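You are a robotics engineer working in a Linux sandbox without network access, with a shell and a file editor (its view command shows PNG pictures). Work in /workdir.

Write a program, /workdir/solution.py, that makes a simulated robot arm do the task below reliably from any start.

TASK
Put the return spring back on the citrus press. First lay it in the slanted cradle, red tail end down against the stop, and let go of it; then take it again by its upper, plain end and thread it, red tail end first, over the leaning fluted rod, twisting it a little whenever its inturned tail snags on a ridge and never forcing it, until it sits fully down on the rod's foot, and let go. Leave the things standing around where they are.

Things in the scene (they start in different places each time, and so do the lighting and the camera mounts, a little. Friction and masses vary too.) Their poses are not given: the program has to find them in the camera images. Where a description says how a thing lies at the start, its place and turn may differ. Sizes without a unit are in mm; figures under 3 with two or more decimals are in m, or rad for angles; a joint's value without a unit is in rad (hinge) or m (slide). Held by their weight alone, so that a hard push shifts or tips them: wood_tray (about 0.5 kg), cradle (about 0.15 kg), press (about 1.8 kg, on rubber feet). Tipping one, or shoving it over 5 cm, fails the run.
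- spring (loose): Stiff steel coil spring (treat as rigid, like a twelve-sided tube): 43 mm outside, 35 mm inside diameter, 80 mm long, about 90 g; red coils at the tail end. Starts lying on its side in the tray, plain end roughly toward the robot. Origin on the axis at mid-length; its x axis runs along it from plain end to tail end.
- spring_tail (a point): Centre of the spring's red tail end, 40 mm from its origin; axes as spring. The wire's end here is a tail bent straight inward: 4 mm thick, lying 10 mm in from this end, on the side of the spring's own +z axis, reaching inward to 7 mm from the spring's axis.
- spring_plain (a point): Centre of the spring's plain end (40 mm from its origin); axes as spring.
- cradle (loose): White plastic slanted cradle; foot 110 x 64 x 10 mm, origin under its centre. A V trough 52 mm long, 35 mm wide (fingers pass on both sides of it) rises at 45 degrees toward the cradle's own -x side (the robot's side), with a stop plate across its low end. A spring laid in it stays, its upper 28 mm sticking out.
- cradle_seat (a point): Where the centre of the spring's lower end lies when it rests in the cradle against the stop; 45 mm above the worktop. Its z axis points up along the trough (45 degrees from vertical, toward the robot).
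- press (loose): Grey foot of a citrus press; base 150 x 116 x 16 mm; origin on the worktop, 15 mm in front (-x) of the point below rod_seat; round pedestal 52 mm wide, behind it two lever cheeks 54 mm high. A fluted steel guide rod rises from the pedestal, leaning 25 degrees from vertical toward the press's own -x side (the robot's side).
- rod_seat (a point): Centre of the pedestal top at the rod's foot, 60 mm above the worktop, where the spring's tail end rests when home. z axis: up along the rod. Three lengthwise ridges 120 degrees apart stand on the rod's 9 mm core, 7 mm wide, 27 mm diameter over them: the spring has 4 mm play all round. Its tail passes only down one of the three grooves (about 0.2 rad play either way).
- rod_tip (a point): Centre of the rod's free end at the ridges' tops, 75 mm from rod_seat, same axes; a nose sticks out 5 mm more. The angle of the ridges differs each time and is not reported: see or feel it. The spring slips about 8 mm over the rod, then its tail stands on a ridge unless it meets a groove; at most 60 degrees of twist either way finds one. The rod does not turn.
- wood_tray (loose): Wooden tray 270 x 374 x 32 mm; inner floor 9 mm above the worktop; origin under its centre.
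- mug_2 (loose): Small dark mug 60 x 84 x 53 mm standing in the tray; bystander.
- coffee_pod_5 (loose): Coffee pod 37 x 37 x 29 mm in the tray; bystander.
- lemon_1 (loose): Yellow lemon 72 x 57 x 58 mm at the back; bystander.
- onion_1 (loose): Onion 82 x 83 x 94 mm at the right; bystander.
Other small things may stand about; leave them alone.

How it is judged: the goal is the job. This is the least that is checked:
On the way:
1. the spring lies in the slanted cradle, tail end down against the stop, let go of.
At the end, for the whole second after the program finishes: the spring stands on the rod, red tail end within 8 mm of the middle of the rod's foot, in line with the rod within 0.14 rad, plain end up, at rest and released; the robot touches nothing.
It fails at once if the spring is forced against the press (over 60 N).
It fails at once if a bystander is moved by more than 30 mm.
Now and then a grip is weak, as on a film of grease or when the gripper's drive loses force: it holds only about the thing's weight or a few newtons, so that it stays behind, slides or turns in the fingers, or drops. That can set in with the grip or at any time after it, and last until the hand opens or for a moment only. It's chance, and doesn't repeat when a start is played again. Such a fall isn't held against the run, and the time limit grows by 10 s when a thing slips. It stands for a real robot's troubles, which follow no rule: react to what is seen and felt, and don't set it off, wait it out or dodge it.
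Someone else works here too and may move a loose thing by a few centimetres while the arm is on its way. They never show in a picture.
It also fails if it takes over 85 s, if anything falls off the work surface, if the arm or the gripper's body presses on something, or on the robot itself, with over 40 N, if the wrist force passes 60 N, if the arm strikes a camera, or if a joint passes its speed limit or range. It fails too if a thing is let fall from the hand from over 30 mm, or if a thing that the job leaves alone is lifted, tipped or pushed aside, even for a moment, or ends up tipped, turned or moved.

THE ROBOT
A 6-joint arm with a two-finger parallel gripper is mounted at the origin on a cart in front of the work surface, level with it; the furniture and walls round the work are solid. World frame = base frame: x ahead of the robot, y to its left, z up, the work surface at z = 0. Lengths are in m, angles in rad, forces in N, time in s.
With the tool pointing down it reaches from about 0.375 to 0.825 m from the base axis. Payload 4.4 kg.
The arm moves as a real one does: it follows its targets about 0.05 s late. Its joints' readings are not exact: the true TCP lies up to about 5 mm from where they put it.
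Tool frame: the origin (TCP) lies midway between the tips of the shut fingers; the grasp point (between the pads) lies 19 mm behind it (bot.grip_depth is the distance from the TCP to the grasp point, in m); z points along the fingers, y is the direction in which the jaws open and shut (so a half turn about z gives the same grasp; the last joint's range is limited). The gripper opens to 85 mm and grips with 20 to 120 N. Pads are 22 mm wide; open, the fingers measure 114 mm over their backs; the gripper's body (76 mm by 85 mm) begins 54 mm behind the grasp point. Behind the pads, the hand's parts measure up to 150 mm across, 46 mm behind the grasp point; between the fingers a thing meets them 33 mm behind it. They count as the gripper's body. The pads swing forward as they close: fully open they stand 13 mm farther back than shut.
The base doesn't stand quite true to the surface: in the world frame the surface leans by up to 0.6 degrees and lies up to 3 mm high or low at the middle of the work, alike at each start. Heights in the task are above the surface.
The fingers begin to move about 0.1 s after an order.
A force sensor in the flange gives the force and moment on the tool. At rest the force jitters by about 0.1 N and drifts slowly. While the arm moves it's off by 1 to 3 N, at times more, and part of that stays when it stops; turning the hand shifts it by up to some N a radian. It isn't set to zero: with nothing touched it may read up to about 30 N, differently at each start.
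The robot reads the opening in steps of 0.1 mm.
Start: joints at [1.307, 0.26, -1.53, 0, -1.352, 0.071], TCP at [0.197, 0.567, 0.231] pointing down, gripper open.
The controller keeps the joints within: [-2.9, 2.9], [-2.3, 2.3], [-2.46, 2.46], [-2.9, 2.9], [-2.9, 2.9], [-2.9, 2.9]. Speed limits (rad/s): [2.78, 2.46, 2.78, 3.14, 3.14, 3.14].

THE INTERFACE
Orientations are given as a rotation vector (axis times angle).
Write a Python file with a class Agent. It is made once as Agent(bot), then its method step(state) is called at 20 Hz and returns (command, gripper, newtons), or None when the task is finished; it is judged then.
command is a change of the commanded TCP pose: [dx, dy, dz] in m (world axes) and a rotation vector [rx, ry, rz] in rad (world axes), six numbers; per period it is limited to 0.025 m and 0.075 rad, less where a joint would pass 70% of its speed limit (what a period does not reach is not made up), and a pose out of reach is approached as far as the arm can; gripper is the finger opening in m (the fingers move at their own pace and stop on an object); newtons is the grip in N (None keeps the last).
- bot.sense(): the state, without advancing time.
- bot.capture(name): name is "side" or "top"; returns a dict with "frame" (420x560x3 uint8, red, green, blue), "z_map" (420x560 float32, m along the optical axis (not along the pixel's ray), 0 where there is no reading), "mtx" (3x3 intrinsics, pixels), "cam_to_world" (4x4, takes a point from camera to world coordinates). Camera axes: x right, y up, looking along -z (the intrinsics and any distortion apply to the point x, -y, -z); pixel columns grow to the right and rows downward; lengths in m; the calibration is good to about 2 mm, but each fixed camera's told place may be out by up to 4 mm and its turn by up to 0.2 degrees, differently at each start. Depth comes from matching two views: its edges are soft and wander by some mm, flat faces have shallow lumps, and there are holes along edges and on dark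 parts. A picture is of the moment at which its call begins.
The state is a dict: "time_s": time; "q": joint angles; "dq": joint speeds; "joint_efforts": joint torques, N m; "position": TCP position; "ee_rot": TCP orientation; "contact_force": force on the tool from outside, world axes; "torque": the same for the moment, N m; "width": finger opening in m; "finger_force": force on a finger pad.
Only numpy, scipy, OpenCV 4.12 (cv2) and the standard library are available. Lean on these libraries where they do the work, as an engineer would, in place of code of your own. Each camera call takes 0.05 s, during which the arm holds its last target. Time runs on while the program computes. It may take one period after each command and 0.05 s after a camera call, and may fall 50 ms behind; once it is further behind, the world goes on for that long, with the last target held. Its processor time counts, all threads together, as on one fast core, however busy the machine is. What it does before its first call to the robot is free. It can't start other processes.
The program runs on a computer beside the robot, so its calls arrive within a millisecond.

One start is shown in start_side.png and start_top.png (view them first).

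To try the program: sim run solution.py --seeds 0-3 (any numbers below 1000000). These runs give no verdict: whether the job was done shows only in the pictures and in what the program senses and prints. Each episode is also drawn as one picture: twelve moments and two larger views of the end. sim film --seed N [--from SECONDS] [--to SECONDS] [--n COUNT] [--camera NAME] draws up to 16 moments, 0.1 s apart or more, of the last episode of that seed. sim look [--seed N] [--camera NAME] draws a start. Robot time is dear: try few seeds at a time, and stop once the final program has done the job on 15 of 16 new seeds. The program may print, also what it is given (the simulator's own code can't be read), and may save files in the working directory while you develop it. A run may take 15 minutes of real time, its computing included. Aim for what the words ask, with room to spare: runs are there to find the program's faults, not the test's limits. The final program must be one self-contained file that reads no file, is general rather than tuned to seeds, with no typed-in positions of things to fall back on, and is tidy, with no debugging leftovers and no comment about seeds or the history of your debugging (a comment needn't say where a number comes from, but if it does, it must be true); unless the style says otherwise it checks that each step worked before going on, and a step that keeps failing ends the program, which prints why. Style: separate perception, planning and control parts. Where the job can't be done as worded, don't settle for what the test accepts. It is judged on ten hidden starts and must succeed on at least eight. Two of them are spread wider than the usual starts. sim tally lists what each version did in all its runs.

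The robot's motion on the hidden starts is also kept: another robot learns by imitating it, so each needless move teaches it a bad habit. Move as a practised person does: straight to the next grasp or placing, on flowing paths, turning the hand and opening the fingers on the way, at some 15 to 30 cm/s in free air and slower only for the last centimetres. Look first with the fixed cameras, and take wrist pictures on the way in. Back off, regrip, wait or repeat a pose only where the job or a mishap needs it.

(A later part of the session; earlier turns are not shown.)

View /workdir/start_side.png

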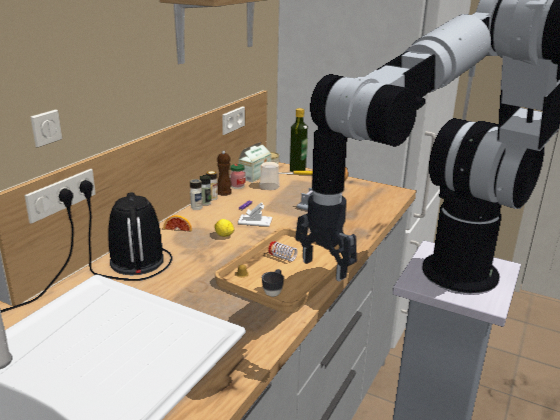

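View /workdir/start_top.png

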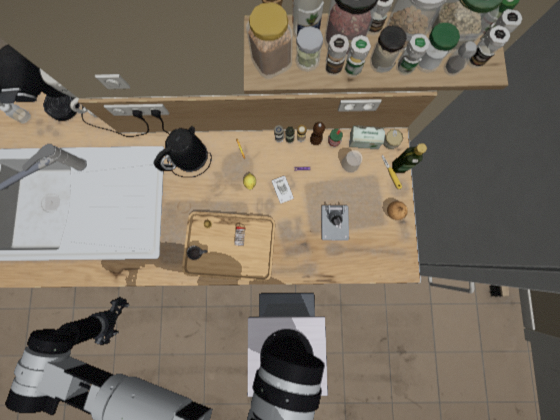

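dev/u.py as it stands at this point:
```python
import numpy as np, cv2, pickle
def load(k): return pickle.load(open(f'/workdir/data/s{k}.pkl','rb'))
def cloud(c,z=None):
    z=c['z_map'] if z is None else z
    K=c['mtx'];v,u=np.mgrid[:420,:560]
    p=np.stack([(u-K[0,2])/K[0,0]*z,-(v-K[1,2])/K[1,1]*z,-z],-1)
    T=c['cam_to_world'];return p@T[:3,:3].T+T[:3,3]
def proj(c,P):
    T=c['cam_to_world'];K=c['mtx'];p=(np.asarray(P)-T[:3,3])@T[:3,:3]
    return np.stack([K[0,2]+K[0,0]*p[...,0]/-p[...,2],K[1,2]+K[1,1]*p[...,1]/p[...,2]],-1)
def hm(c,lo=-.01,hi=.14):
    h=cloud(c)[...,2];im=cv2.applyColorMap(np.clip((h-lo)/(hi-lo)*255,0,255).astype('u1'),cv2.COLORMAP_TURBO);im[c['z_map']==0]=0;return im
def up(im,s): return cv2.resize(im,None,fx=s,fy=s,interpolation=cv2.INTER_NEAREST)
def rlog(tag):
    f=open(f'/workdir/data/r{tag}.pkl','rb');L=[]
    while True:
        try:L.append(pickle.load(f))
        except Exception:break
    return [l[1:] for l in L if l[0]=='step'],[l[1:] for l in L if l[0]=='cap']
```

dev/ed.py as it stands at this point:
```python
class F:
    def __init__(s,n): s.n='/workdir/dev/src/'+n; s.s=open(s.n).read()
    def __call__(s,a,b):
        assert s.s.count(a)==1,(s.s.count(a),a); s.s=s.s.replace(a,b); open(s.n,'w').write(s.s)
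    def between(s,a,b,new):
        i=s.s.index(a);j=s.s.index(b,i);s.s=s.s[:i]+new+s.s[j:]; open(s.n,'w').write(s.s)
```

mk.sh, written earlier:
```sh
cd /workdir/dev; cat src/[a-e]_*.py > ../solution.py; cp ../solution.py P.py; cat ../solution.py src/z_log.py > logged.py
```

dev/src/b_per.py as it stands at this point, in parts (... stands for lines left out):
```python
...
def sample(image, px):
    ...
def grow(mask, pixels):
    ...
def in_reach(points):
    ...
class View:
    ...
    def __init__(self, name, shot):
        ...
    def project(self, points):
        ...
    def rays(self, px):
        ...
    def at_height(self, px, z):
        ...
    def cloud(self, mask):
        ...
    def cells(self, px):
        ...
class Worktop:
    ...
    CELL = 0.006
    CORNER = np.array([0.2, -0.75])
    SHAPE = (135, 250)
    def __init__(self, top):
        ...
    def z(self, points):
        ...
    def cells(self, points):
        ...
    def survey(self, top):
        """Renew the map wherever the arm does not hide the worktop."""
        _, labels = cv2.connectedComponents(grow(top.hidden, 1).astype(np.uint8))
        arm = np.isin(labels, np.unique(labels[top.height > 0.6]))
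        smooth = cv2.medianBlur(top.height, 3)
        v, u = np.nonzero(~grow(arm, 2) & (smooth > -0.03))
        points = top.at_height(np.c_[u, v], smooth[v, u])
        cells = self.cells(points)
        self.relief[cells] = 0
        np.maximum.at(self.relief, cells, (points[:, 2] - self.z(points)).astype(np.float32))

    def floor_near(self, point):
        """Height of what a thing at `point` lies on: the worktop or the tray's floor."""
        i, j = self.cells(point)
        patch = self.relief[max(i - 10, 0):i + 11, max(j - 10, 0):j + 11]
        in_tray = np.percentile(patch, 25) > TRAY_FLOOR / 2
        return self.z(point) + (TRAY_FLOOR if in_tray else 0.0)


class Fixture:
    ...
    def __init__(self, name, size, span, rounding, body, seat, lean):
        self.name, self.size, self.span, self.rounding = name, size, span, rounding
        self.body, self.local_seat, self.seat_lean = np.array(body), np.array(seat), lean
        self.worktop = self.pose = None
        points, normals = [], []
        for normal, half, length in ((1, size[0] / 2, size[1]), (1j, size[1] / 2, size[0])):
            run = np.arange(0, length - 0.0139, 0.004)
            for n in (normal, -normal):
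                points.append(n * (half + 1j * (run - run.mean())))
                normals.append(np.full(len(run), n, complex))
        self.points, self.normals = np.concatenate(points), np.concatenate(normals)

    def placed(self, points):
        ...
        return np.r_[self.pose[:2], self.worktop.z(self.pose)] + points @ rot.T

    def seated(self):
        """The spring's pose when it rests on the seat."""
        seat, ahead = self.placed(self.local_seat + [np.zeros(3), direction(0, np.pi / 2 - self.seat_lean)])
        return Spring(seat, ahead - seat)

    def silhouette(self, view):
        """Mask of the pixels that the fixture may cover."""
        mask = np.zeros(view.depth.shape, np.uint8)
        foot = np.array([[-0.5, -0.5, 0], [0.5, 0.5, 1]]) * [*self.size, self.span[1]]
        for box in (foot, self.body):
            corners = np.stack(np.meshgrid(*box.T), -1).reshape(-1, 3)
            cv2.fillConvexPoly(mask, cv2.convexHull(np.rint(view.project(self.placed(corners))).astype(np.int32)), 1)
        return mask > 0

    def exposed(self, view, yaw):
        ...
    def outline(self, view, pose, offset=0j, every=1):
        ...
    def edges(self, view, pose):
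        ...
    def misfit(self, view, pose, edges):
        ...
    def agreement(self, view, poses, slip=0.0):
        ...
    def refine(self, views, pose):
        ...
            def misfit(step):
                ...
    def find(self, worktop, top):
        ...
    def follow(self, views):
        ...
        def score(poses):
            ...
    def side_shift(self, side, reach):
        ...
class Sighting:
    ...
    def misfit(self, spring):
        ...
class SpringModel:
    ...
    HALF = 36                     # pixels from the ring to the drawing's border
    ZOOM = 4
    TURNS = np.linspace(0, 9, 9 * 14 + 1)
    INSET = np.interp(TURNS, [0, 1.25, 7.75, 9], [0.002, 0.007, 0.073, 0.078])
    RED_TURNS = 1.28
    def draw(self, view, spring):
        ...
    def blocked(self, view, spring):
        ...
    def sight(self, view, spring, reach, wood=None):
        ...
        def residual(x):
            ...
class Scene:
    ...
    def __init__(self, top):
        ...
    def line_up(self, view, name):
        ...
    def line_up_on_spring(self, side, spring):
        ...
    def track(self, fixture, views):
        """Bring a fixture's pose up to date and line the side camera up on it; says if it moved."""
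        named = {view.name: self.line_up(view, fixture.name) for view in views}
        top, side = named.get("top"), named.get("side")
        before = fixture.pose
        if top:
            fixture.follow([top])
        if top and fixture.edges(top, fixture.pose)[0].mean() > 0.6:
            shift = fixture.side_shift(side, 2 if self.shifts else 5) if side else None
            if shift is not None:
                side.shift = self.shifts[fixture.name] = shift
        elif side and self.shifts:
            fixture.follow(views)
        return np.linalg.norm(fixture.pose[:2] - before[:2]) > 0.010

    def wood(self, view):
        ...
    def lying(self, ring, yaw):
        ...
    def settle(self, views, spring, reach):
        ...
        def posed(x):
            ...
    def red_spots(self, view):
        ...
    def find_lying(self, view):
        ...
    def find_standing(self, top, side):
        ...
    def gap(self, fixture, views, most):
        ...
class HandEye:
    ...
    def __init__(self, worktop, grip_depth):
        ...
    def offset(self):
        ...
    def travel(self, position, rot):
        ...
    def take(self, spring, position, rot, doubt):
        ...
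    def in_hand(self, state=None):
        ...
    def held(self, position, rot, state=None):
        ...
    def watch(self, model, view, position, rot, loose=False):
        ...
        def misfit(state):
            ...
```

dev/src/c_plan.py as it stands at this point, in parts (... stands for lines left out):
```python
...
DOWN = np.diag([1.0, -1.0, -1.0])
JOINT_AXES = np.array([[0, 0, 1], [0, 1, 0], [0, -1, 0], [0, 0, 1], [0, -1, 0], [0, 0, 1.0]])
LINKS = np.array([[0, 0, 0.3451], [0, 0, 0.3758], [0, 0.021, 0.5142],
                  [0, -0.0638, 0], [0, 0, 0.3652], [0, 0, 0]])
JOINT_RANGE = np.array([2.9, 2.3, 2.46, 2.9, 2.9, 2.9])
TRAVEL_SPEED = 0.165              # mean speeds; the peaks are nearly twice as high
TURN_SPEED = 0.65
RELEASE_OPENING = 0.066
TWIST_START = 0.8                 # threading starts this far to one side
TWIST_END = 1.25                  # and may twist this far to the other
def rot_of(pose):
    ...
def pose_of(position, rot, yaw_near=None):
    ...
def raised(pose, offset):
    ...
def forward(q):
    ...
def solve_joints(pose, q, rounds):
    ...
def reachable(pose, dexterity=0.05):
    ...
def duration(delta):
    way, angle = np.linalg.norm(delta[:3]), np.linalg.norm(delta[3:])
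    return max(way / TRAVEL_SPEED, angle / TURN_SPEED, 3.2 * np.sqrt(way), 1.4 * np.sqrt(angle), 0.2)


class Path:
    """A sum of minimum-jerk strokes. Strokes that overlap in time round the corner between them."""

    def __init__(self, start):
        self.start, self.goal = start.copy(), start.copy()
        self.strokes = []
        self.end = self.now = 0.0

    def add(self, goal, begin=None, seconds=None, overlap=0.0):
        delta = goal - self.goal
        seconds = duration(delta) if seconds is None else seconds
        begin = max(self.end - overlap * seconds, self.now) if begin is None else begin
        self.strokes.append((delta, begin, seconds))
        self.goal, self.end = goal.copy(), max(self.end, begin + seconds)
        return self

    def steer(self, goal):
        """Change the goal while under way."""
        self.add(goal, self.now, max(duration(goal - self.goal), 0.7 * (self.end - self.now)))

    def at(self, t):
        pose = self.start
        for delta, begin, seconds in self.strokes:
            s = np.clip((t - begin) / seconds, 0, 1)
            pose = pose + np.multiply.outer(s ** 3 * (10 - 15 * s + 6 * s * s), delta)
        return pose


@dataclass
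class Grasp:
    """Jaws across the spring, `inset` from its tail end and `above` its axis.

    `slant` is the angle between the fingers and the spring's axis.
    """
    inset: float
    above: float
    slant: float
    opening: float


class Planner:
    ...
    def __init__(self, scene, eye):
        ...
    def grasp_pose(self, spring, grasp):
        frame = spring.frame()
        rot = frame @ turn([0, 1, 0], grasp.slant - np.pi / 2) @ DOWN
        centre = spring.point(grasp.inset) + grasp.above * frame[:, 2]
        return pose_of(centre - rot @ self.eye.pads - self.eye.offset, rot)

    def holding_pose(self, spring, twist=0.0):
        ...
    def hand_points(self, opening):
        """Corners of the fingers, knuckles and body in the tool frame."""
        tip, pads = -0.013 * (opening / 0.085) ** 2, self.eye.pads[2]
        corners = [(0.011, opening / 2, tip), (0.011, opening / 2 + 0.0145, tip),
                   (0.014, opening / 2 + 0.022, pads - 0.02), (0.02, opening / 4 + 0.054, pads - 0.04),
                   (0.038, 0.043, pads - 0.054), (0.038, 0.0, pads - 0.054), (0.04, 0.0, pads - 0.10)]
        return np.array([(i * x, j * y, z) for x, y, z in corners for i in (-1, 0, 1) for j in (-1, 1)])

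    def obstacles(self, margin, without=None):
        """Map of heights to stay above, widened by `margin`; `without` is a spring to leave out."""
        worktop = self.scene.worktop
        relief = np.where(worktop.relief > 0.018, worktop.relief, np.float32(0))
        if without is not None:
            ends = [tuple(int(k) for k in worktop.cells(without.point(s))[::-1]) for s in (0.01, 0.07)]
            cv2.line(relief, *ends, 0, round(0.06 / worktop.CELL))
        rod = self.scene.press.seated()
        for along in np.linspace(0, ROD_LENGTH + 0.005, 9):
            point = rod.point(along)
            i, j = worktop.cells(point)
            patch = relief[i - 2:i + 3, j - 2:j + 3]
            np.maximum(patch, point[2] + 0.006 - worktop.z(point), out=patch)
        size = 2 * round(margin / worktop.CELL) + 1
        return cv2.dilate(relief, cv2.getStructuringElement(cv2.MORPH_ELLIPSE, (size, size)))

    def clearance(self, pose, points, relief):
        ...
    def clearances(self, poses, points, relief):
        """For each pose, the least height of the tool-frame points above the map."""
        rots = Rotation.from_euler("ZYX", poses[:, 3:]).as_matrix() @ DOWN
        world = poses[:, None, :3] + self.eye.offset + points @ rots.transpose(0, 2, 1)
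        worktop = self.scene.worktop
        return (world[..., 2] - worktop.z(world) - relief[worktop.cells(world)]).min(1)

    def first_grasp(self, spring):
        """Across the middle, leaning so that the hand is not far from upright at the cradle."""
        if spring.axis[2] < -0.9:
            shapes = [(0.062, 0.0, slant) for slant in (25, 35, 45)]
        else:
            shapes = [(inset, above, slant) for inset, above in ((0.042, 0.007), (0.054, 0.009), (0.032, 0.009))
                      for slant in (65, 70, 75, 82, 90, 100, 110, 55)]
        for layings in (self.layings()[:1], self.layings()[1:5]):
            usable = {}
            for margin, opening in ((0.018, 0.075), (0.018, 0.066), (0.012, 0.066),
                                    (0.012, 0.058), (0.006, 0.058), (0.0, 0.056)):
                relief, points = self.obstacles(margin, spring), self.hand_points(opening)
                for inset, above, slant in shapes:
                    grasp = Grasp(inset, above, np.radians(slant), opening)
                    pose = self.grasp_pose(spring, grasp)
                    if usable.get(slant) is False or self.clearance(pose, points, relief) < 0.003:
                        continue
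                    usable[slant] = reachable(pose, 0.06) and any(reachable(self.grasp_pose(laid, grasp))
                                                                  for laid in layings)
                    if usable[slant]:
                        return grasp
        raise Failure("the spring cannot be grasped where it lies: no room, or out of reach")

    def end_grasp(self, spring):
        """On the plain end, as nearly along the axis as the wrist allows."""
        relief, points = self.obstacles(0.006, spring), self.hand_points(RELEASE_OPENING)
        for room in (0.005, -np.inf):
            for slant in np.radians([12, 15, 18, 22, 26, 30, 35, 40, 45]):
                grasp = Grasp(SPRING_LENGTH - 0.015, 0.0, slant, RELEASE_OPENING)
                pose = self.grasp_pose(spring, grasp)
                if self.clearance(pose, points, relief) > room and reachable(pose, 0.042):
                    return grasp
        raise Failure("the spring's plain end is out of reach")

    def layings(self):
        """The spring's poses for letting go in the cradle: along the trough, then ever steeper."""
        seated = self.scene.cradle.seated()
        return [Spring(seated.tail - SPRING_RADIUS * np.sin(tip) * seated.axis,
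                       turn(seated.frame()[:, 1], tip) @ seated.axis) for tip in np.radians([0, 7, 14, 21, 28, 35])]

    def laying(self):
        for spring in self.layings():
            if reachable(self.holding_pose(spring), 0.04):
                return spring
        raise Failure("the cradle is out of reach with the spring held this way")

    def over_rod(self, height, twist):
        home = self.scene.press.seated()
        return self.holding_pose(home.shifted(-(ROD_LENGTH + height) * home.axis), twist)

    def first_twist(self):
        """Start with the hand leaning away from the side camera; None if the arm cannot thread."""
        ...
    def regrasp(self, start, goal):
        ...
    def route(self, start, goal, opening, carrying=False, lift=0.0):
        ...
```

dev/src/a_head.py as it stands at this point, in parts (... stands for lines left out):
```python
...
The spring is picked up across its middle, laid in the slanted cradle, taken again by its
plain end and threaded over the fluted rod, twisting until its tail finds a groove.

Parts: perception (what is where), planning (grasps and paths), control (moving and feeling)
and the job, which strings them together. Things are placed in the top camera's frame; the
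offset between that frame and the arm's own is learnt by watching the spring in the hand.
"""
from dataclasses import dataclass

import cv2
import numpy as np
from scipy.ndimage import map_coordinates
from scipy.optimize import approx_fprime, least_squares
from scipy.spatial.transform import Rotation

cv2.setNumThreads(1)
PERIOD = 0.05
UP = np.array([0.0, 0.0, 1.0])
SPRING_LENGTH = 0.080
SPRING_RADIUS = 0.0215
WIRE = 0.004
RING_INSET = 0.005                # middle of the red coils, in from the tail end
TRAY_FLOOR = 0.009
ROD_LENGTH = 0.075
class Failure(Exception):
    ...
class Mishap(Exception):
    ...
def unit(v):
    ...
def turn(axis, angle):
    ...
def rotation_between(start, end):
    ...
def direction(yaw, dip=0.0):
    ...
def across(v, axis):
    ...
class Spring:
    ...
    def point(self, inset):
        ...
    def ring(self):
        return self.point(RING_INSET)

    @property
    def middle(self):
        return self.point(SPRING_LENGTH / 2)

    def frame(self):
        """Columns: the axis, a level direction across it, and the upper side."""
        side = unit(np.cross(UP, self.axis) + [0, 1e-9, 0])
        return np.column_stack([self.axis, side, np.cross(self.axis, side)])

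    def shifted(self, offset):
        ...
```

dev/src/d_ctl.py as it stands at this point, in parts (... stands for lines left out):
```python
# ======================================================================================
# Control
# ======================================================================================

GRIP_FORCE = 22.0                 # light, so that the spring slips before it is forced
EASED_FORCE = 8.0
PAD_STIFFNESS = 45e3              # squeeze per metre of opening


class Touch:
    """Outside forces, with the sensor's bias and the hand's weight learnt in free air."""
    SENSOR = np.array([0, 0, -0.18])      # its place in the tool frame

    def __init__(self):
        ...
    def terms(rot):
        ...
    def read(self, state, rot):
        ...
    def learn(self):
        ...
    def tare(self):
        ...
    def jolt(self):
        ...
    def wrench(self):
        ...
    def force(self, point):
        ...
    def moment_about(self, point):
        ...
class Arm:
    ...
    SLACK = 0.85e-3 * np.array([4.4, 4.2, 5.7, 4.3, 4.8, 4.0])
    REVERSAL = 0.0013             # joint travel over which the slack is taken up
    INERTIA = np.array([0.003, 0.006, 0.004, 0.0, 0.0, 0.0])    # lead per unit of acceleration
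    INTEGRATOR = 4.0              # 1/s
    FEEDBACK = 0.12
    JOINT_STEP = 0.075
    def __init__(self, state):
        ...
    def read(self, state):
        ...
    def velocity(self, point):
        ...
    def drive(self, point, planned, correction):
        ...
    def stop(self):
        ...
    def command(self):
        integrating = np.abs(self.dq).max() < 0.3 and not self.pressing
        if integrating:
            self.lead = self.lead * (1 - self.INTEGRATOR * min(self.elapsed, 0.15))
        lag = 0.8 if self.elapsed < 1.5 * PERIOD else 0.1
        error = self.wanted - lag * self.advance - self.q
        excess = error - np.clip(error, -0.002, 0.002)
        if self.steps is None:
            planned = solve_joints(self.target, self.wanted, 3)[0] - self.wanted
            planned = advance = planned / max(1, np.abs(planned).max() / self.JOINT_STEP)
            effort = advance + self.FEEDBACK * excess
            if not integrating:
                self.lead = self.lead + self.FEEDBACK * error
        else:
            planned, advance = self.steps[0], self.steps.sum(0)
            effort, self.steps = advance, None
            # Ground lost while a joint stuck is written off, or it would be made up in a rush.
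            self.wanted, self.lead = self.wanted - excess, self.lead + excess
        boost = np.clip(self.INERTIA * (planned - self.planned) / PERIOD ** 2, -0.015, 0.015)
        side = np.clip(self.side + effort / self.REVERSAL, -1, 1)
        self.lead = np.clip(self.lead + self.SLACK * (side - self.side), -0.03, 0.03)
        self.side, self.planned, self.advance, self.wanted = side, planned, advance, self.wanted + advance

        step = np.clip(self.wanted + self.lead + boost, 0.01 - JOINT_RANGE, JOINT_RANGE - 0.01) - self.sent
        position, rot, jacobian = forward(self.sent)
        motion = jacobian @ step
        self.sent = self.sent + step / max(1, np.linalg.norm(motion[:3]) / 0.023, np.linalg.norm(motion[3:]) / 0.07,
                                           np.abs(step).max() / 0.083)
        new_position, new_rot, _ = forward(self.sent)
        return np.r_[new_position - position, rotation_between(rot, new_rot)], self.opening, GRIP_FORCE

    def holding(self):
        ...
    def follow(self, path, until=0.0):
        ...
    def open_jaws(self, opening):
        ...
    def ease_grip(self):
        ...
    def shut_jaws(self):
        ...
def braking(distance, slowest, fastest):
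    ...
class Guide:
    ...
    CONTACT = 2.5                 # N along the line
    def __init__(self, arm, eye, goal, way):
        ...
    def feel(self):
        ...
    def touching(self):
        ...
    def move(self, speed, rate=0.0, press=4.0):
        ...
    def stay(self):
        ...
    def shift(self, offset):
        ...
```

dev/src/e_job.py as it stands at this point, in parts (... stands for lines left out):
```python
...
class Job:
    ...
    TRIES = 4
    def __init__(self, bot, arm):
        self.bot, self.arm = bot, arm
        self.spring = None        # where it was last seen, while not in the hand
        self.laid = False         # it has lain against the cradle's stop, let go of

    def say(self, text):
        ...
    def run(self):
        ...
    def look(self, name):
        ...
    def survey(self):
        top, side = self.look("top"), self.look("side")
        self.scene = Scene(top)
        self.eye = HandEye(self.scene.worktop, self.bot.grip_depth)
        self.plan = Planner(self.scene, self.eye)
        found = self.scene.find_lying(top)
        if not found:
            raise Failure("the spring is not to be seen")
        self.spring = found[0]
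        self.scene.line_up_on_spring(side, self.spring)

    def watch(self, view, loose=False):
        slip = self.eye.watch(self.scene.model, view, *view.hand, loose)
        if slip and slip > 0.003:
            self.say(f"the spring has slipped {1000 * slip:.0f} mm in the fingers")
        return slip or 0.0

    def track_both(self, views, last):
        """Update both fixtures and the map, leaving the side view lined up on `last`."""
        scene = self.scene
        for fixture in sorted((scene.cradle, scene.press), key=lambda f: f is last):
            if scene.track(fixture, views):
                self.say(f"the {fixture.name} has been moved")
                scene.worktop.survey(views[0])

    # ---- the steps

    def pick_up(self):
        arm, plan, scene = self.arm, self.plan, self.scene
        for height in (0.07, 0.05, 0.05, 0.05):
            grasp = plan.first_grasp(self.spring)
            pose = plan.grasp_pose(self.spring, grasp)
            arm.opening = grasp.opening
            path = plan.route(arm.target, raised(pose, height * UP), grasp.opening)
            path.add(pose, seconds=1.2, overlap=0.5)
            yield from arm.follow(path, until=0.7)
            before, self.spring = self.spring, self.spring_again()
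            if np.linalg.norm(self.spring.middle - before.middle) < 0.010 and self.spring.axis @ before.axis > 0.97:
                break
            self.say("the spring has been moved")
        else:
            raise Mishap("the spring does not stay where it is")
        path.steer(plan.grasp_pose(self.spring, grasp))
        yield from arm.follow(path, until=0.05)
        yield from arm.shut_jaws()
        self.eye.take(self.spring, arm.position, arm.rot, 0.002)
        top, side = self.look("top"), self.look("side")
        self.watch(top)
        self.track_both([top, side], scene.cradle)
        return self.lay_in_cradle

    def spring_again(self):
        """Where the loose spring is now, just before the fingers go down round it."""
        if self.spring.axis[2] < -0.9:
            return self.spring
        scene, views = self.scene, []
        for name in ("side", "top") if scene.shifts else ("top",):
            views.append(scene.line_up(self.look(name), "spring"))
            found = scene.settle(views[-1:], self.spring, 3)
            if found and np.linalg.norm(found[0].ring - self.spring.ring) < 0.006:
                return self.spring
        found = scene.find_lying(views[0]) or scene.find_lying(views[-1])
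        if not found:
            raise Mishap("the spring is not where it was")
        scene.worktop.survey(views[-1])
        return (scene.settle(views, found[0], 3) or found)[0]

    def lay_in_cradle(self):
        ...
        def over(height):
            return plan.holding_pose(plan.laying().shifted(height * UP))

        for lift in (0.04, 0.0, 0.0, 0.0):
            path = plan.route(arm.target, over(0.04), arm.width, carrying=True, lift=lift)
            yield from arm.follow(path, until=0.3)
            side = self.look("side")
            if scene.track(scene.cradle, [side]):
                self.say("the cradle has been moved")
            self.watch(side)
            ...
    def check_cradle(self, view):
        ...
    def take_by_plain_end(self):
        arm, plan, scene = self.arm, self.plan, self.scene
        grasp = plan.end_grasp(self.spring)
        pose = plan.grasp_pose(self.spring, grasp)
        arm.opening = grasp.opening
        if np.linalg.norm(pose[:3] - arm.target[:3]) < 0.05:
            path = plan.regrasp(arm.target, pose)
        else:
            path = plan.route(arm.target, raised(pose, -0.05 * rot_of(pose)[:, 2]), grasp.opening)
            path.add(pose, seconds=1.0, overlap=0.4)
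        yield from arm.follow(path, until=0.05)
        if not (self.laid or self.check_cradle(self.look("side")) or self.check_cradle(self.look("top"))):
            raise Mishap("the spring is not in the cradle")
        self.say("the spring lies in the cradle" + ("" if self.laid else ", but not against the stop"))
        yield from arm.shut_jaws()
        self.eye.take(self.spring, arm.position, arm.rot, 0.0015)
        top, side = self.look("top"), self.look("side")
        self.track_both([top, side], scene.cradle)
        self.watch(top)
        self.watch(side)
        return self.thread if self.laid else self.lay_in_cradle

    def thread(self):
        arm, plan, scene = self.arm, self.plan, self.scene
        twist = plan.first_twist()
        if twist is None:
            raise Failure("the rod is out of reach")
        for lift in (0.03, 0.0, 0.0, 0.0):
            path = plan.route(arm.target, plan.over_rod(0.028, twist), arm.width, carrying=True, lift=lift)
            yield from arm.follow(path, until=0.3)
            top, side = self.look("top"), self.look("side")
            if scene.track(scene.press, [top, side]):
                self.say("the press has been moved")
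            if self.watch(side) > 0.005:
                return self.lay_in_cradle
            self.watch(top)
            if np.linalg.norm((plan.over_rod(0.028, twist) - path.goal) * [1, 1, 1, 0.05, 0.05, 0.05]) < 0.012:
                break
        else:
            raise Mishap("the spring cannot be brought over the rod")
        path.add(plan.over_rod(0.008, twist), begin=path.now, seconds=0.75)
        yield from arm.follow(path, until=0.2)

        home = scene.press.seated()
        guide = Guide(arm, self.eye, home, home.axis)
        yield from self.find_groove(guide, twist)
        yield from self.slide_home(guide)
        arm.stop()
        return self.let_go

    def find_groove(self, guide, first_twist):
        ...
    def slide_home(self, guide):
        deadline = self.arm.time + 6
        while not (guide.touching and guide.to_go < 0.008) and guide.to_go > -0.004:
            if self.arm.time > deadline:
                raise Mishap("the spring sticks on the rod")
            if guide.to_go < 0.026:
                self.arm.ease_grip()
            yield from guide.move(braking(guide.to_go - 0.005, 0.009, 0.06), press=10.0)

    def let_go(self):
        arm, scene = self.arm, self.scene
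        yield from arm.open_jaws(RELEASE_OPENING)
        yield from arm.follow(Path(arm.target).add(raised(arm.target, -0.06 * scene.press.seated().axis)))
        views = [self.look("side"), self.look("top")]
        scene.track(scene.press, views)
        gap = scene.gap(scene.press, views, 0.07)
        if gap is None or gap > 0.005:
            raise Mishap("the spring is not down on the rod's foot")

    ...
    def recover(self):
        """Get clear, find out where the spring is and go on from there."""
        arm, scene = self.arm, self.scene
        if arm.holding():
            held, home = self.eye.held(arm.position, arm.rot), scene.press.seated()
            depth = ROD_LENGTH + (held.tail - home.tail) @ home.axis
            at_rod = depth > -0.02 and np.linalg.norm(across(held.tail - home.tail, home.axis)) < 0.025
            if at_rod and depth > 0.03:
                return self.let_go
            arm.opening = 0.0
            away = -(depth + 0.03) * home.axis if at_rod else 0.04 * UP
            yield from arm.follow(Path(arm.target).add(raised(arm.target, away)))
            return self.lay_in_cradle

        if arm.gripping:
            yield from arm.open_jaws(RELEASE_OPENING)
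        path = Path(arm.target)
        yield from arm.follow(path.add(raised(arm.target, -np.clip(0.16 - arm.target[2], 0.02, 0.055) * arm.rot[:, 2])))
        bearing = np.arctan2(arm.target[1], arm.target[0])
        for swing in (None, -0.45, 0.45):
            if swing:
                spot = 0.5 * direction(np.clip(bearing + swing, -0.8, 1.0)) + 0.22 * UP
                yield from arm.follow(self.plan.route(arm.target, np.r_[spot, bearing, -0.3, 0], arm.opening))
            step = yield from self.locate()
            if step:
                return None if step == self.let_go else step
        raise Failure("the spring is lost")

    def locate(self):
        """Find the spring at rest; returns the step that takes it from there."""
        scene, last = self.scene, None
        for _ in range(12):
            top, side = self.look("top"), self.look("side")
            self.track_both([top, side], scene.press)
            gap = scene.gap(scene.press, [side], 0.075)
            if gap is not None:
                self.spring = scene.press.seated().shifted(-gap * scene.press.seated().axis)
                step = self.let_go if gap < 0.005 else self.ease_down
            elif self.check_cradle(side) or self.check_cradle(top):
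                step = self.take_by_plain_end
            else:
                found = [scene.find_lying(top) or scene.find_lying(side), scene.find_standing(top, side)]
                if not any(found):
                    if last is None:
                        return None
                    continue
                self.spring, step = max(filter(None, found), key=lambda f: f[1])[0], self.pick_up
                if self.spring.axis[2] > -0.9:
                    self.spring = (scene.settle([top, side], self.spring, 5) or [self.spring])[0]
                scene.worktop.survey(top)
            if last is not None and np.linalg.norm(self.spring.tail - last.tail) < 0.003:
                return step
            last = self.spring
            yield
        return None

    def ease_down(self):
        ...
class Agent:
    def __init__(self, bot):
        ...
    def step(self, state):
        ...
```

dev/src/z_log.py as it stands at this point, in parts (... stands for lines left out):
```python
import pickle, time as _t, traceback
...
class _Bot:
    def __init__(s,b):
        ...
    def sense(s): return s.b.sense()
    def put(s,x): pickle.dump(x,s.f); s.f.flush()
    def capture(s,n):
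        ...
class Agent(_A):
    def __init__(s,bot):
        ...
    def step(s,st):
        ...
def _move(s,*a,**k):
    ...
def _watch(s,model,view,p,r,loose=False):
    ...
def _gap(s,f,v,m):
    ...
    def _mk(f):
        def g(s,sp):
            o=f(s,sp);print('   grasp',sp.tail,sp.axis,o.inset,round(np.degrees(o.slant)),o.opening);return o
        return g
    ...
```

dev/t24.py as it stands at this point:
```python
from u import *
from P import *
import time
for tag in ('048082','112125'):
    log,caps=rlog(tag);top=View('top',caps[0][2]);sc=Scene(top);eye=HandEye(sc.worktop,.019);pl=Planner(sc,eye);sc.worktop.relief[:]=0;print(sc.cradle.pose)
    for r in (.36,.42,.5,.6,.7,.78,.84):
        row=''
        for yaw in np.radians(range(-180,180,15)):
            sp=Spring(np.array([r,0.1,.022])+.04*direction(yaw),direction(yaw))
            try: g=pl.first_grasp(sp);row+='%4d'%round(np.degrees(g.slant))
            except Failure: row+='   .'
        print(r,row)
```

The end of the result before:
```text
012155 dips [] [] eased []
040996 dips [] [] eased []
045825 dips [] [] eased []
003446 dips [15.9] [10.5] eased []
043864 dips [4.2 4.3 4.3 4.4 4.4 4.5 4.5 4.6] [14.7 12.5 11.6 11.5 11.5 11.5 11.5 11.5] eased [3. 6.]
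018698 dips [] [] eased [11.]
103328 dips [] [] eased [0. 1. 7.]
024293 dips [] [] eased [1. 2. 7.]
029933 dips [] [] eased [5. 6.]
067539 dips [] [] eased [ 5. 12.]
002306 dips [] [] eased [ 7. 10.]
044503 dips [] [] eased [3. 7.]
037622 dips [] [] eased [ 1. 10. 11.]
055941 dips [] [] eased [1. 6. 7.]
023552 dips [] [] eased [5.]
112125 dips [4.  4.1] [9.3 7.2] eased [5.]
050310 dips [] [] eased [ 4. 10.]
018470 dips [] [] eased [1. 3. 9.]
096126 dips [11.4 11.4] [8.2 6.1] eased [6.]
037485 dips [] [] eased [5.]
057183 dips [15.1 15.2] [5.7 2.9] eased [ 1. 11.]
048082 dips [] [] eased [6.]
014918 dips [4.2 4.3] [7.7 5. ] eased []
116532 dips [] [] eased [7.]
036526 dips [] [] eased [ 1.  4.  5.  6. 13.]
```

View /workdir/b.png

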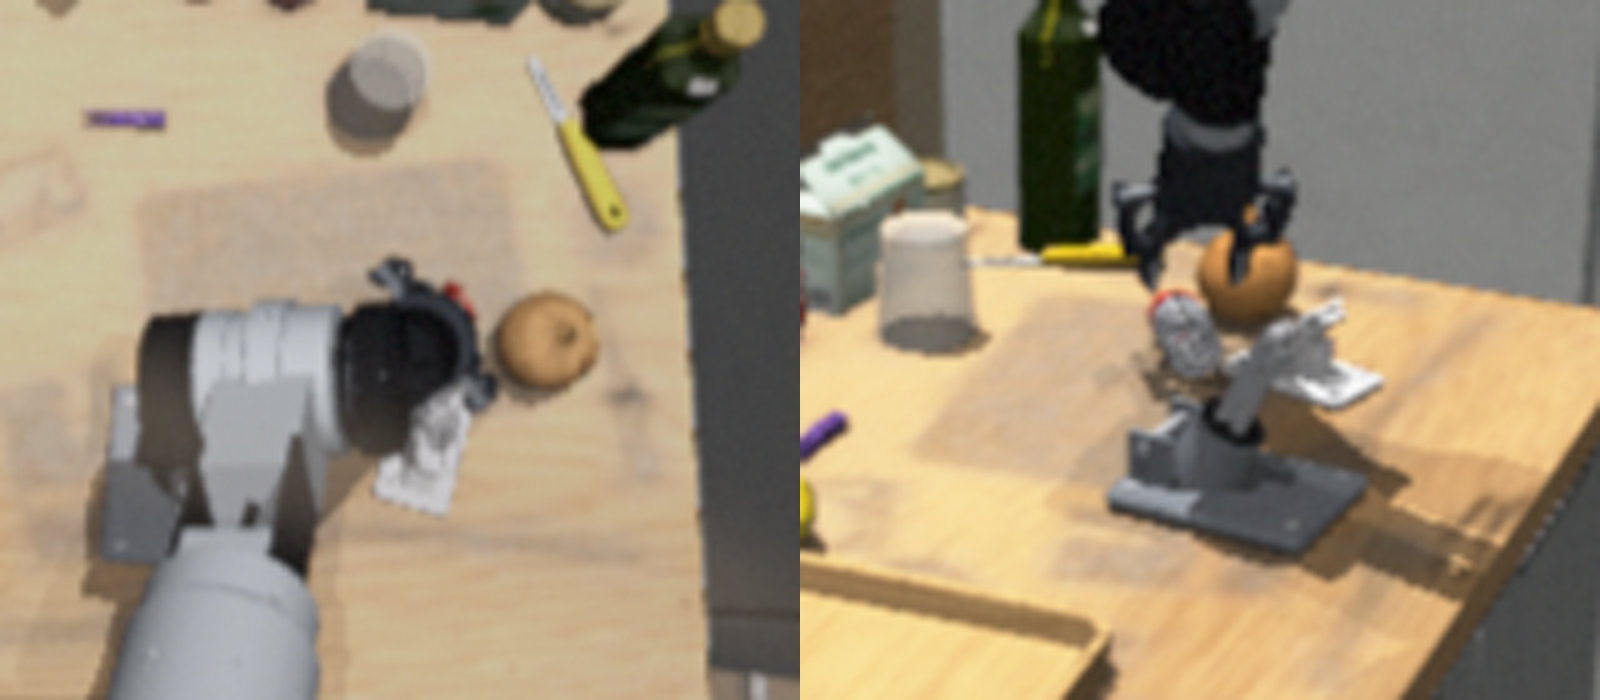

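```bash
cd /workdir/dev; cat > t26.py <<'E'
from u import *
import glob,os
np.set_printoptions(linewidth=200,suppress=True)
for p in sorted(glob.glob('../data/r*.pkl'),key=os.path.getmtime):
    log,caps=rlog(p[9:15])
    if len(log)<100: continue
    t=np.array([l[0]['time_s'] for l in log]);f=np.array([l[0]['finger_force'] for l in log]);w=np.array([l[0]['width'] for l in log])*1e3;o=np.array([l[2] for l in log])*1e3
    for i in np.flatnonzero((o>40)&(o<45)&(np.roll(o,1)==0)):
        n=np.argmax(o[i:]!=o[i]);print(p[9:15],'%.1f w0 %.1f op %.2f w1 %.1f'%(t[i],w[i],o[i],w[i+n-1]),f[i:i+min(n,20)].round(0).astype(int))
E
python3 t26.py
```

```text
043864 6.4 w0 42.8 op 42.85 w1 42.9 [11 11 11  8  6  6  6  6  6  6]
043864 15.0 w0 42.6 op 43.10 w1 43.2 [29 29 29  4  3  3  3  3  3  3  3]
018698 7.9 w0 42.5 op 42.83 w1 42.9 [23 23 23 23 23 23 23 23 14 11]
018698 17.0 w0 42.5 op 43.00 w1 42.5 [30 30 30 30 30 30 30]
103328 6.6 w0 42.5 op 42.85 w1 42.9 [23 23 23 23 23 23 23 23 11  7  7  7  7  7  7  7  7  7]
103328 15.6 w0 42.6 op 43.00 w1 43.0 [25 25 25 25 25 25 25 25  7  0  1  1  1  0  0  0  0  0  0  0]
024293 11.8 w0 42.5 op 42.83 w1 42.9 [23 23 23 23 23 23 23 23 11  7  7  7  7  7]
024293 21.2 w0 42.5 op 43.01 w1 43.0 [31 31 31 31 31 31 31 31  9  2  1  1  1  1  1  1]
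029933 7.5 w0 42.5 op 42.84 w1 42.9 [23 23 23 23 23 23 23 23 11  6  6  6  6  6  6  6  6]
029933 19.7 w0 42.5 op 43.00 w1 43.0 [30 30 30 30 30 30 30 30 11  5  5  5  5  5]
067539 7.5 w0 42.5 op 42.85 w1 42.9 [23 23 23 23 23 23 23 23 16 12 12 12 12 12 12]
067539 16.5 w0 42.5 op 42.99 w1 43.0 [30 30 30  6  5  5  5  5  5  5  5  5  5  5  5  5  5  5]
002306 6.8 w0 42.4 op 42.72 w1 42.8 [24 24 24 24 24 24 24 24 14 10 10 10 10 10 10 10 10 10]
002306 16.3 w0 42.5 op 42.97 w1 43.0 [29 29 29 29 29 29 29 29 12  7  7  7  7  7  7  7  7  7  7]
044503 8.2 w0 42.5 op 42.86 w1 42.9 [24 24 24 24 24 24 24 24 11  7  7  7  7  7  7  7  7  7]
044503 17.7 w0 42.5 op 42.99 w1 43.0 [30 30 30 30 30 30 30 30  9  3  3  3  3  3  3]
037622 7.5 w0 42.6 op 42.96 w1 43.0 [22 22 22 22 22 22 22 22 14 11 10 10 10 10 10 10 10 10]
037622 17.0 w0 42.5 op 43.01 w1 43.0 [31 31 31 31 31 31 31 31  9  1  1  1]
055941 7.7 w0 42.5 op 42.83 w1 42.9 [22 22 22 22 22 22 23 23 11  7  6  6  6]
055941 18.1 w0 42.6 op 43.07 w1 43.0 [28 28 28 28 28 28 28 28  6  1]
023552 8.8 w0 42.5 op 42.86 w1 42.9 [24 24 24 24 24 24 24 24 11  5  5  5]
023552 24.1 w0 42.5 op 42.97 w1 42.5 [29 29 29 29 29]
112125 8.5 w0 42.2 op 42.56 w1 42.2 [23 23 23 23 23 23 23 23]
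112125 19.6 w0 42.5 op 42.91 w1 42.9 [26 26 26 26 26 26 26 26 11  5  5  5  5  5  5  5  5  5  5  5]
050310 8.9 w0 42.6 op 42.98 w1 43.0 [24 24 24 24 24 24 24 24 14 10 10 10 10 10 10 10 10 10]
050310 26.5 w0 42.5 op 42.93 w1 42.9 [27 27 27 27 27 27 27 27 10  4  4  4  4  4  4  4  4  4  4  4]
018470 13.7 w0 42.4 op 42.74 w1 42.8 [25 25 25 25 25 25 25 25 13  9  9  9  9  9  9  9  9  9  9  9]
018470 30.4 w0 42.5 op 42.99 w1 43.0 [30 30 30 30 30 30 30 30  9  3  3  3  3  3  3  3  3  1]
096126 7.9 w0 42.5 op 42.85 w1 42.9 [23 23 23 23 23 23 23 23 11  6  6  6  6  6  6  6  6  6  6  6]
037485 6.4 w0 42.5 op 42.86 w1 42.9 [24 24 24 24 24 24 24 24 10  5  5  5  5  5  5  5  5  5  5  5]
057183 12.1 w0 42.4 op 42.71 w1 42.8 [23 23 23 23 23 23 23 23 14 11 11 11 11 11 11]
057183 21.8 w0 42.5 op 43.02 w1 43.0 [31 31 31  0  0  0  1  1  1  1]
048082 7.5 w0 42.5 op 42.83 w1 42.9 [23 23 23 23 23 23 23 23 11  6  6  6  6  6  6]
116532 8.6 w0 42.5 op 42.83 w1 42.9 [23 23 23 23 23 23 23 23 11  7  7  7  7  7  7  7  7  7  7  7]
036526 8.7 w0 42.5 op 42.83 w1 42.9 [23 23 23 23 23 23 23 23 11  6  6  6  6  6  6]
036526 19.7 w0 43.3 op 43.61 w1 43.7 [22 22 22 22 22 22 22 22 16 13 13 13 13 13 13 13 13 13 13 13]
036526 29.5 w0 42.5 op 42.99 w1 43.0 [30 30 30 30 30 30 30 30 10  5  4  4  1  1  1  1  1  1  1  1]
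```

```bash
cd /workdir/dev; cat > t27.py <<'E'
from u import *
from P import *
np.set_printoptions(precision=3,suppress=True)
log,caps=rlog('014918');print([(n,round(s['time_s'],1)) for n,s,c in caps])
V=[View(n,c) for n,s,c in caps];sc=Scene(V[0]);sc.line_up_on_spring(V[1],sc.find_lying(V[0])[0]);eye=HandEye(sc.worktop,.019);pl=Planner(sc,eye)
ims=[]
for i,(n,s,c) in enumerate(caps):
    if s['time_s']<8: continue
    v=V[i]
    if n=='top':
        for f in (sc.cradle,sc.press): sc.track(f,[v])
        sc.worktop.survey(v);r=sc.worktop.relief[40:95,40:100][::-1,::-1];ims.append(up(cv2.applyColorMap(np.clip(r/.12*255,0,255).astype('u1'),cv2.COLORMAP_TURBO),6)[:330,:330])
    sc.line_up(v,'spring');print(n,s['time_s'],sc.find_lying(v))
    u,w=proj(c,[.58,-.33,.02]);ims.append(cv2.resize(cv2.getRectSubPix(c['frame'][...,::-1].copy(),(66,66),(float(u),float(w))),None,fx=5,fy=5,interpolation=cv2.INTER_CUBIC))
while len(ims)%5: ims.append(ims[0]*0)
cv2.imwrite('../b.png',np.vstack([np.hstack(ims[i:i+5]) for i in range(0,len(ims),5)]))
E
python3 t27.py
```

View /workdir/b.png

```text
[('top', 0.0), ('side', 0.1), ('side', 3.0), ('top', 4.0), ('side', 4.1), ('top', 8.8), ('side', 8.8), ('top', 9.0), ('side', 9.1), ('side', 10.8), ('top', 10.9)]
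top 8.8 None
side 8.85 None
top 9.0333 None
side 9.0833 None
side 10.8417 None
top 10.8917 None
```

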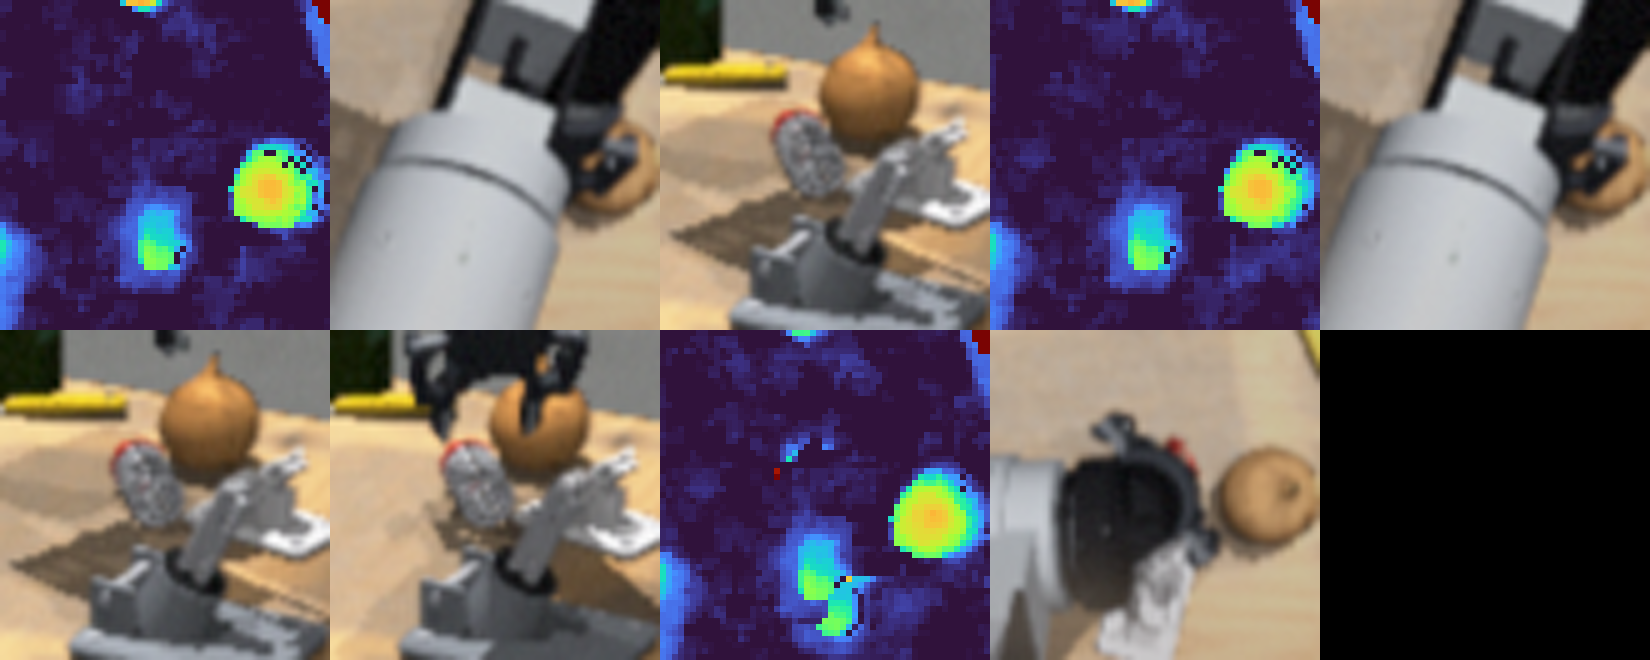

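```bash
cd /workdir/dev; cat > e23.py <<'E'
from ed import F
f=F('b_per.py')
f("np.nonzero(~grow(arm, 2) & (smooth","np.nonzero(~grow(arm, 3) & (smooth")
f('''    def floor_near(self, point):''','''    def leave_out(self, spring):
        """Take the spring off the map."""
        ends = [np.array(self.cells(spring.point(inset)))[::-1].tolist() for inset in (0.01, 0.07)]
        cv2.line(self.relief, *ends, 0, round(0.06 / self.CELL))

    def shift(self, corners, offset):
        """Move what stands on the patch with the given corners."""
        patch = np.zeros(self.SHAPE, np.uint8)
        cv2.fillConvexPoly(patch, cv2.convexHull(np.column_stack(self.cells(corners)[::-1]).astype(np.int32)), 1)
        cells = np.nonzero(grow(patch, 1))
        heights, self.relief[cells] = self.relief[cells], 0
        np.maximum.at(self.relief, self.cells(self.CORNER + self.CELL * np.column_stack(cells) + offset), heights)

    def floor_near(self, point):''')
f('''        foot = np.array([[-0.5, -0.5, 0], [0.5, 0.5, 1]]) * [*self.size, self.span[1]]
        for box in (foot, self.body):
            corners = np.stack(np.meshgrid(*box.T), -1).reshape(-1, 3)
            cv2.fillConvexPoly(mask, cv2.convexHull(np.rint(view.project(self.placed(corners))).astype(np.int32)), 1)
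''','''        for box in (self.foot, self.body):
            cv2.fillConvexPoly(mask, cv2.convexHull(np.rint(view.project(self.corners(box))).astype(np.int32)), 1)
''')
f('''    def silhouette(self, view):''','''    def corners(self, box):
        return self.placed(np.stack(np.meshgrid(*box.T), -1).reshape(-1, 3))

    def silhouette(self, view):''')
f('''        self.name, self.size, self.span, self.rounding = name, size, span, rounding
''','''        self.name, self.span, self.rounding = name, span, rounding
        self.foot = np.array([[-0.5, -0.5, 0], [0.5, 0.5, 1]]) * [*size, span[1]]
''')
f("        before = fixture.pose\n","        before, footprint = fixture.pose, fixture.corners(fixture.foot)\n")
f("        return np.linalg.norm(fixture.pose[:2] - before[:2]) > 0.010\n",'''        offset = (fixture.pose - before)[:2]
        moved = np.linalg.norm(offset) > 0.010
        if moved:
            self.worktop.shift(footprint, offset)
        return moved
''')

f=F('c_plan.py')
f('''    `slant` is the angle between the fingers and the spring's axis.
''','''    `slant` is the angle between the fingers and the spring's axis; `flipped` gives the hand
    a half turn.
''')
f("    opening: float\n","    opening: float\n    flipped: bool = False\n")
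f("grasp.slant - np.pi / 2) @ DOWN\n","grasp.slant - np.pi / 2) @ DOWN @ turn(UP, np.pi * grasp.flipped)\n")
f.between("    def obstacles(self","        rod = self.scene.press",'''    def obstacles(self, margin):
        """Map of heights to stay above, widened by `margin`."""
        worktop = self.scene.worktop
        relief = np.where(worktop.relief > 0.018, worktop.relief, np.float32(0))
''')
f.between("    def first_grasp(self","    def end_grasp",'''    def grasps(self, spring, slants, flipped=False):
        """The grasps across a loose spring that the hand has room and reach for, best first."""
        places = ((0.062, 0.0),) if spring.standing else ((0.042, 0.007), (0.054, 0.009), (0.032, 0.009))
        slants = list(slants)
        for margin, opening in ((0.018, 0.075), (0.018, 0.066), (0.012, 0.066),
                                (0.012, 0.058), (0.006, 0.058), (0.0, 0.056)):
            relief, points = self.obstacles(margin), self.hand_points(opening)
            for (inset, above), slant in product(places, slants):
                grasp = Grasp(inset, above, np.radians(slant), opening, flipped)
                pose = self.grasp_pose(spring, grasp)
                if slant in slants and self.clearance(pose, points, relief) > 0.003:
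                    slants.remove(slant)
                    if reachable(pose, 0.06):
                        yield grasp

    def first_grasp(self, spring, spare):
        """A grasp, and where to set the spring down if it cannot go to the cradle in that grasp.

        The hand leans so that it is not far from upright at the cradle. `spare` is a pose of
        the spring on a free spot.
        """
        seated = self.scene.cradle.seated()
        for grasp in self.grasps(spring, (25, 35, 45) if spring.standing else (65, 70, 75, 82, 90, 100, 110, 55)):
            if reachable(self.grasp_pose(seated, grasp)):
                return grasp, None
        bearing = np.arctan2(spare.middle[1], spare.middle[0])
        spots = [Spring(spare.middle + SPRING_LENGTH / 2 * axis, axis)
                 for axis in (direction(bearing + yaw) for yaw in (0.0, -0.7, 0.7, -1.3, 1.3))]
        relief = self.obstacles(0.012)
        for flipped in () if spring.standing else (False, True):
            for grasp in self.grasps(spring, (90, 100, 80, 110, 70, 120), flipped):
                for spot in spots:
                    pose = self.grasp_pose(spot, grasp)
                    if self.clearance(pose, self.hand_points(grasp.opening), relief) > 0.003 and reachable(pose):
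                        return grasp, spot
        raise Failure("the spring cannot be grasped where it lies: no room, or out of reach")

''')
f("self.obstacles(0.006, spring)","self.obstacles(0.006)")
f.between("    def layings(self):",'            if reachable(self.holding_pose(spring), 0.04)','''    def laying(self):
        """The spring's pose for letting go in the cradle: steeper than the trough if the wrist needs it."""
        seated = self.scene.cradle.seated()
        for tip in np.radians([0, 7, 14, 21, 28, 35]):
            spring = Spring(seated.tail - SPRING_RADIUS * np.sin(tip) * seated.axis,
                            turn(seated.frame()[:, 1], tip) @ seated.axis)
''')
f=F('a_head.py')
f("from dataclasses import dataclass\n","from dataclasses import dataclass\nfrom itertools import product\n")
f('''    def frame(self):''','''    @property
    def standing(self):
        return self.axis[2] < -0.9

    def frame(self):''')

f=F('d_ctl.py')
f("EASED_FORCE = 8.0\nPAD_STIFFNESS = 45e3 ","EASED_FORCE = 11.0\nPAD_STIFFNESS = 55e3 ")
f('''        new_position, new_rot, _ = forward(self.sent)
''','''        new_position, new_rot, _ = forward(self.sent)
        if self.gripping and self.opening > 0 and self.squeeze < 0.6 * EASED_FORCE:
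            self.opening -= 0.1 * EASED_FORCE / PAD_STIFFNESS
''')

f=F('e_job.py')
f("        self.spring = found[0]\n","        self.spring = self.spare = found[0]\n        self.scene.worktop.leave_out(self.spring)\n")
f('''        self.laid = False   ''','''        self.spare = None         # where it lay at first: a free spot
        self.laid = False   ''')
f.between("    def track_both(","    # ---- the steps",'''    def track(self, views, *fixtures):
        """Update the fixtures' poses, leaving the side view lined up on the last of them."""
        for fixture in fixtures:
            if self.scene.track(fixture, views):
                self.say(f"the {fixture.name} has been moved")

''')
f("grasp = plan.first_grasp(self.spring)","grasp, spot = plan.first_grasp(self.spring, self.spare)")
f('''        top, side = self.look("top"), self.look("side")
        self.watch(top)
        self.track_both([top, side], scene.cradle)
        return self.lay_in_cradle
''','''        if spot:
            yield from self.set_down(spot, grasp)
            return self.recover
        top, side = self.look("top"), self.look("side")
        self.watch(top)
        self.track([top, side], scene.press, scene.cradle)
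        return self.lay_in_cradle

    def set_down(self, spot, grasp):
        """Bring a spring that lay awkwardly to where it can be grasped for the cradle."""
        arm, plan = self.arm, self.plan
        self.detours += 1
        if self.detours > 2:
            raise Failure("the spring keeps coming to lie awkwardly")
        self.say("the spring lies awkwardly and is set down elsewhere")
        path = plan.route(arm.target, plan.grasp_pose(spot.shifted(0.05 * UP), grasp), arm.width,
                          carrying=True, lift=0.05)
        path.add(plan.grasp_pose(spot.shifted(0.007 * UP), grasp), seconds=1.0, overlap=0.4)
        yield from arm.follow(path)
        yield from arm.open_jaws(grasp.opening)
''')
f("        self.laid = False   ","        self.detours = 0\n        self.laid = False   ")
f("        if self.spring.axis[2] < -0.9:","        if self.spring.standing:")
f("        scene.worktop.survey(views[-1])\n","")
f('''            if scene.track(scene.cradle, [side]):
                self.say("the cradle has been moved")
''','''            self.track([side], scene.cradle)
''')
f("self.track_both([top, side], scene.cradle)","self.track([top, side], scene.press, scene.cradle)")
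f('''            if scene.track(scene.press, [top, side]):
                self.say("the press has been moved")
''','''            self.track([top, side], scene.press)
''')
f("        scene.track(scene.press, views)\n","        self.track(views, scene.press)\n")
f.between("        deadline = self.arm.time + 6","    def let_go",'''        self.arm.ease_grip()
        deadline = self.arm.time + 6
        while not (guide.push > 4.0 and guide.to_go < 0.008) and guide.to_go > -0.004:
            if self.arm.time > deadline:
                raise Mishap("the spring sticks on the rod")
            yield from guide.move(braking(guide.to_go - 0.005, 0.009, 0.06), press=10.0)

''')
f.between("        for swing in (None","            if step:",'''        inward = -0.5 if bearing > 0.25 else 0.5
        for swing in (None, inward, -inward):
            if swing:
                spot = 0.5 * direction(np.clip(bearing + swing, -0.8, 1.0)) + 0.22 * UP
                yield from arm.follow(self.plan.route(arm.target, np.r_[spot, bearing, -0.3, 0], arm.opening))
            step = yield from self.locate(last_look=swing == -inward)
''')
f('''    def locate(self):
        """Find the spring at rest; returns the step that takes it from there."""''','''    def locate(self, last_look):
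        """Find the spring at rest; returns the step that takes it from there.

        The side camera alone places a lying spring poorly, so it serves only at the last look.
        """''')
f("self.track_both([top, side], scene.press)","self.track([top, side], scene.cradle, scene.press)")
f("[scene.find_lying(top) or scene.find_lying(side), scene","[scene.find_lying(top) or (last_look and scene.find_lying(side)), scene")
f("                if self.spring.axis[2] > -0.9:","                if not self.spring.standing:")
f("                scene.worktop.survey(top)\n","                scene.worktop.survey(top)\n                scene.worktop.leave_out(self.spring)\n")
f=F('z_log.py')
f('''        def g(s,sp):
            o=f(s,sp);print('   grasp',sp.tail,sp.axis,o.inset,round(np.degrees(o.slant)),o.opening);return o''','''        def g(s,sp,*a):
            r=f(s,sp,*a);o=r[0] if a else r;print('   grasp',sp.tail,sp.axis,o.inset,round(np.degrees(o.slant)),o.opening,o.flipped,a and r[1]);return r''')
E
python3 e23.py; sh mk.sh; sed -i 's/try: g=pl.first_grasp(sp);row+=.*/try: g,s=pl.first_grasp(sp,sp0);row+="%4d%s"%(round(np.degrees(g.slant))," " if not s else "F" if g.flipped else "*")/; s/sc.worktop.relief\[:\]=0;/sp0=sc.find_lying(top)[0];sc.worktop.relief[:]=0;/; s/row+=.   \..$/row+="   . "/' t24.py; time python3 t24.py
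```

```text
[ 0.66803579 -0.11647712  0.09538723]
0.36   90*  90F  90F  90*  65   65   65   65   90*  90*  90*  90*  90*  90*  90*  90*  90*  65   65   65   65   65   65   65 
0.42   90*  90F  90F  75   65   65   65   65   65   70   75   90*  90*  90*  75   70   65   65   65   65   65   65   65   65 
0.5  100*  90F 100*  65   65   65   65   65   65   65   65   70   75   75   70   65   65   65   65   65   65   65   65   65 
0.6  100*  90F 100*  65   65   65   65   65   65   65   65   70   70   70   65   65   65   65   65   65   65   65   65   65 
0.7  110*  90F  90*  65   65   65   65   65   65   65   65   65   70   65   65   65   65   65   65   65   65   65   65   65 
0.78   90F  90F  90*  90*  75   65   65   65   65   65   65   65   65   65   65   65   65   65   65   65   65   75   90*  90*
0.84  120*  90F  90*  90*  90*  90*  90*  65   65   65   65   65   65   65   65   65   65   65   65   90*  90*  90*  90*  90*
[ 0.56130861  0.00476385 -0.2262199 ]
0.36   82   90F  90F  82   65   65   65   65   82   90   90   90   90   90   90   90   90   65   65   65   65   65   65   65 
0.42   90   90F  90F  75   65   65   65   65   65   70   75   82   82   82   75   70   65   65   65   65   65   65   65   65 
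0.5  100   90F 100   65   65   65   65   65   65   65   65   70   75   75   70   65   65   65   65   65   65   65   65   65 
0.6  100   90F 100   65   65   65   65   65   65   65   65   70   70   70   65   65   65   65   65   65   65   65   65   65 
0.7  110*  90F  90   65   65   65   65   65   65   65   65   65   70   65   65   65   65   65   65   65   65   65   65   65 
0.78   90F  90F  82   82   75   65   65   65   65   65   65   65   65   65   65   65   65   65   65   65   65   75   82   82 
0.84   90F  90F  90   90   90   90   82   65   65   65   65   65   65   65   65   65   65   65   65   82   90   90   90   90 

real	0m2.775s
user	0m3.278s
sys	0m0.234s
```

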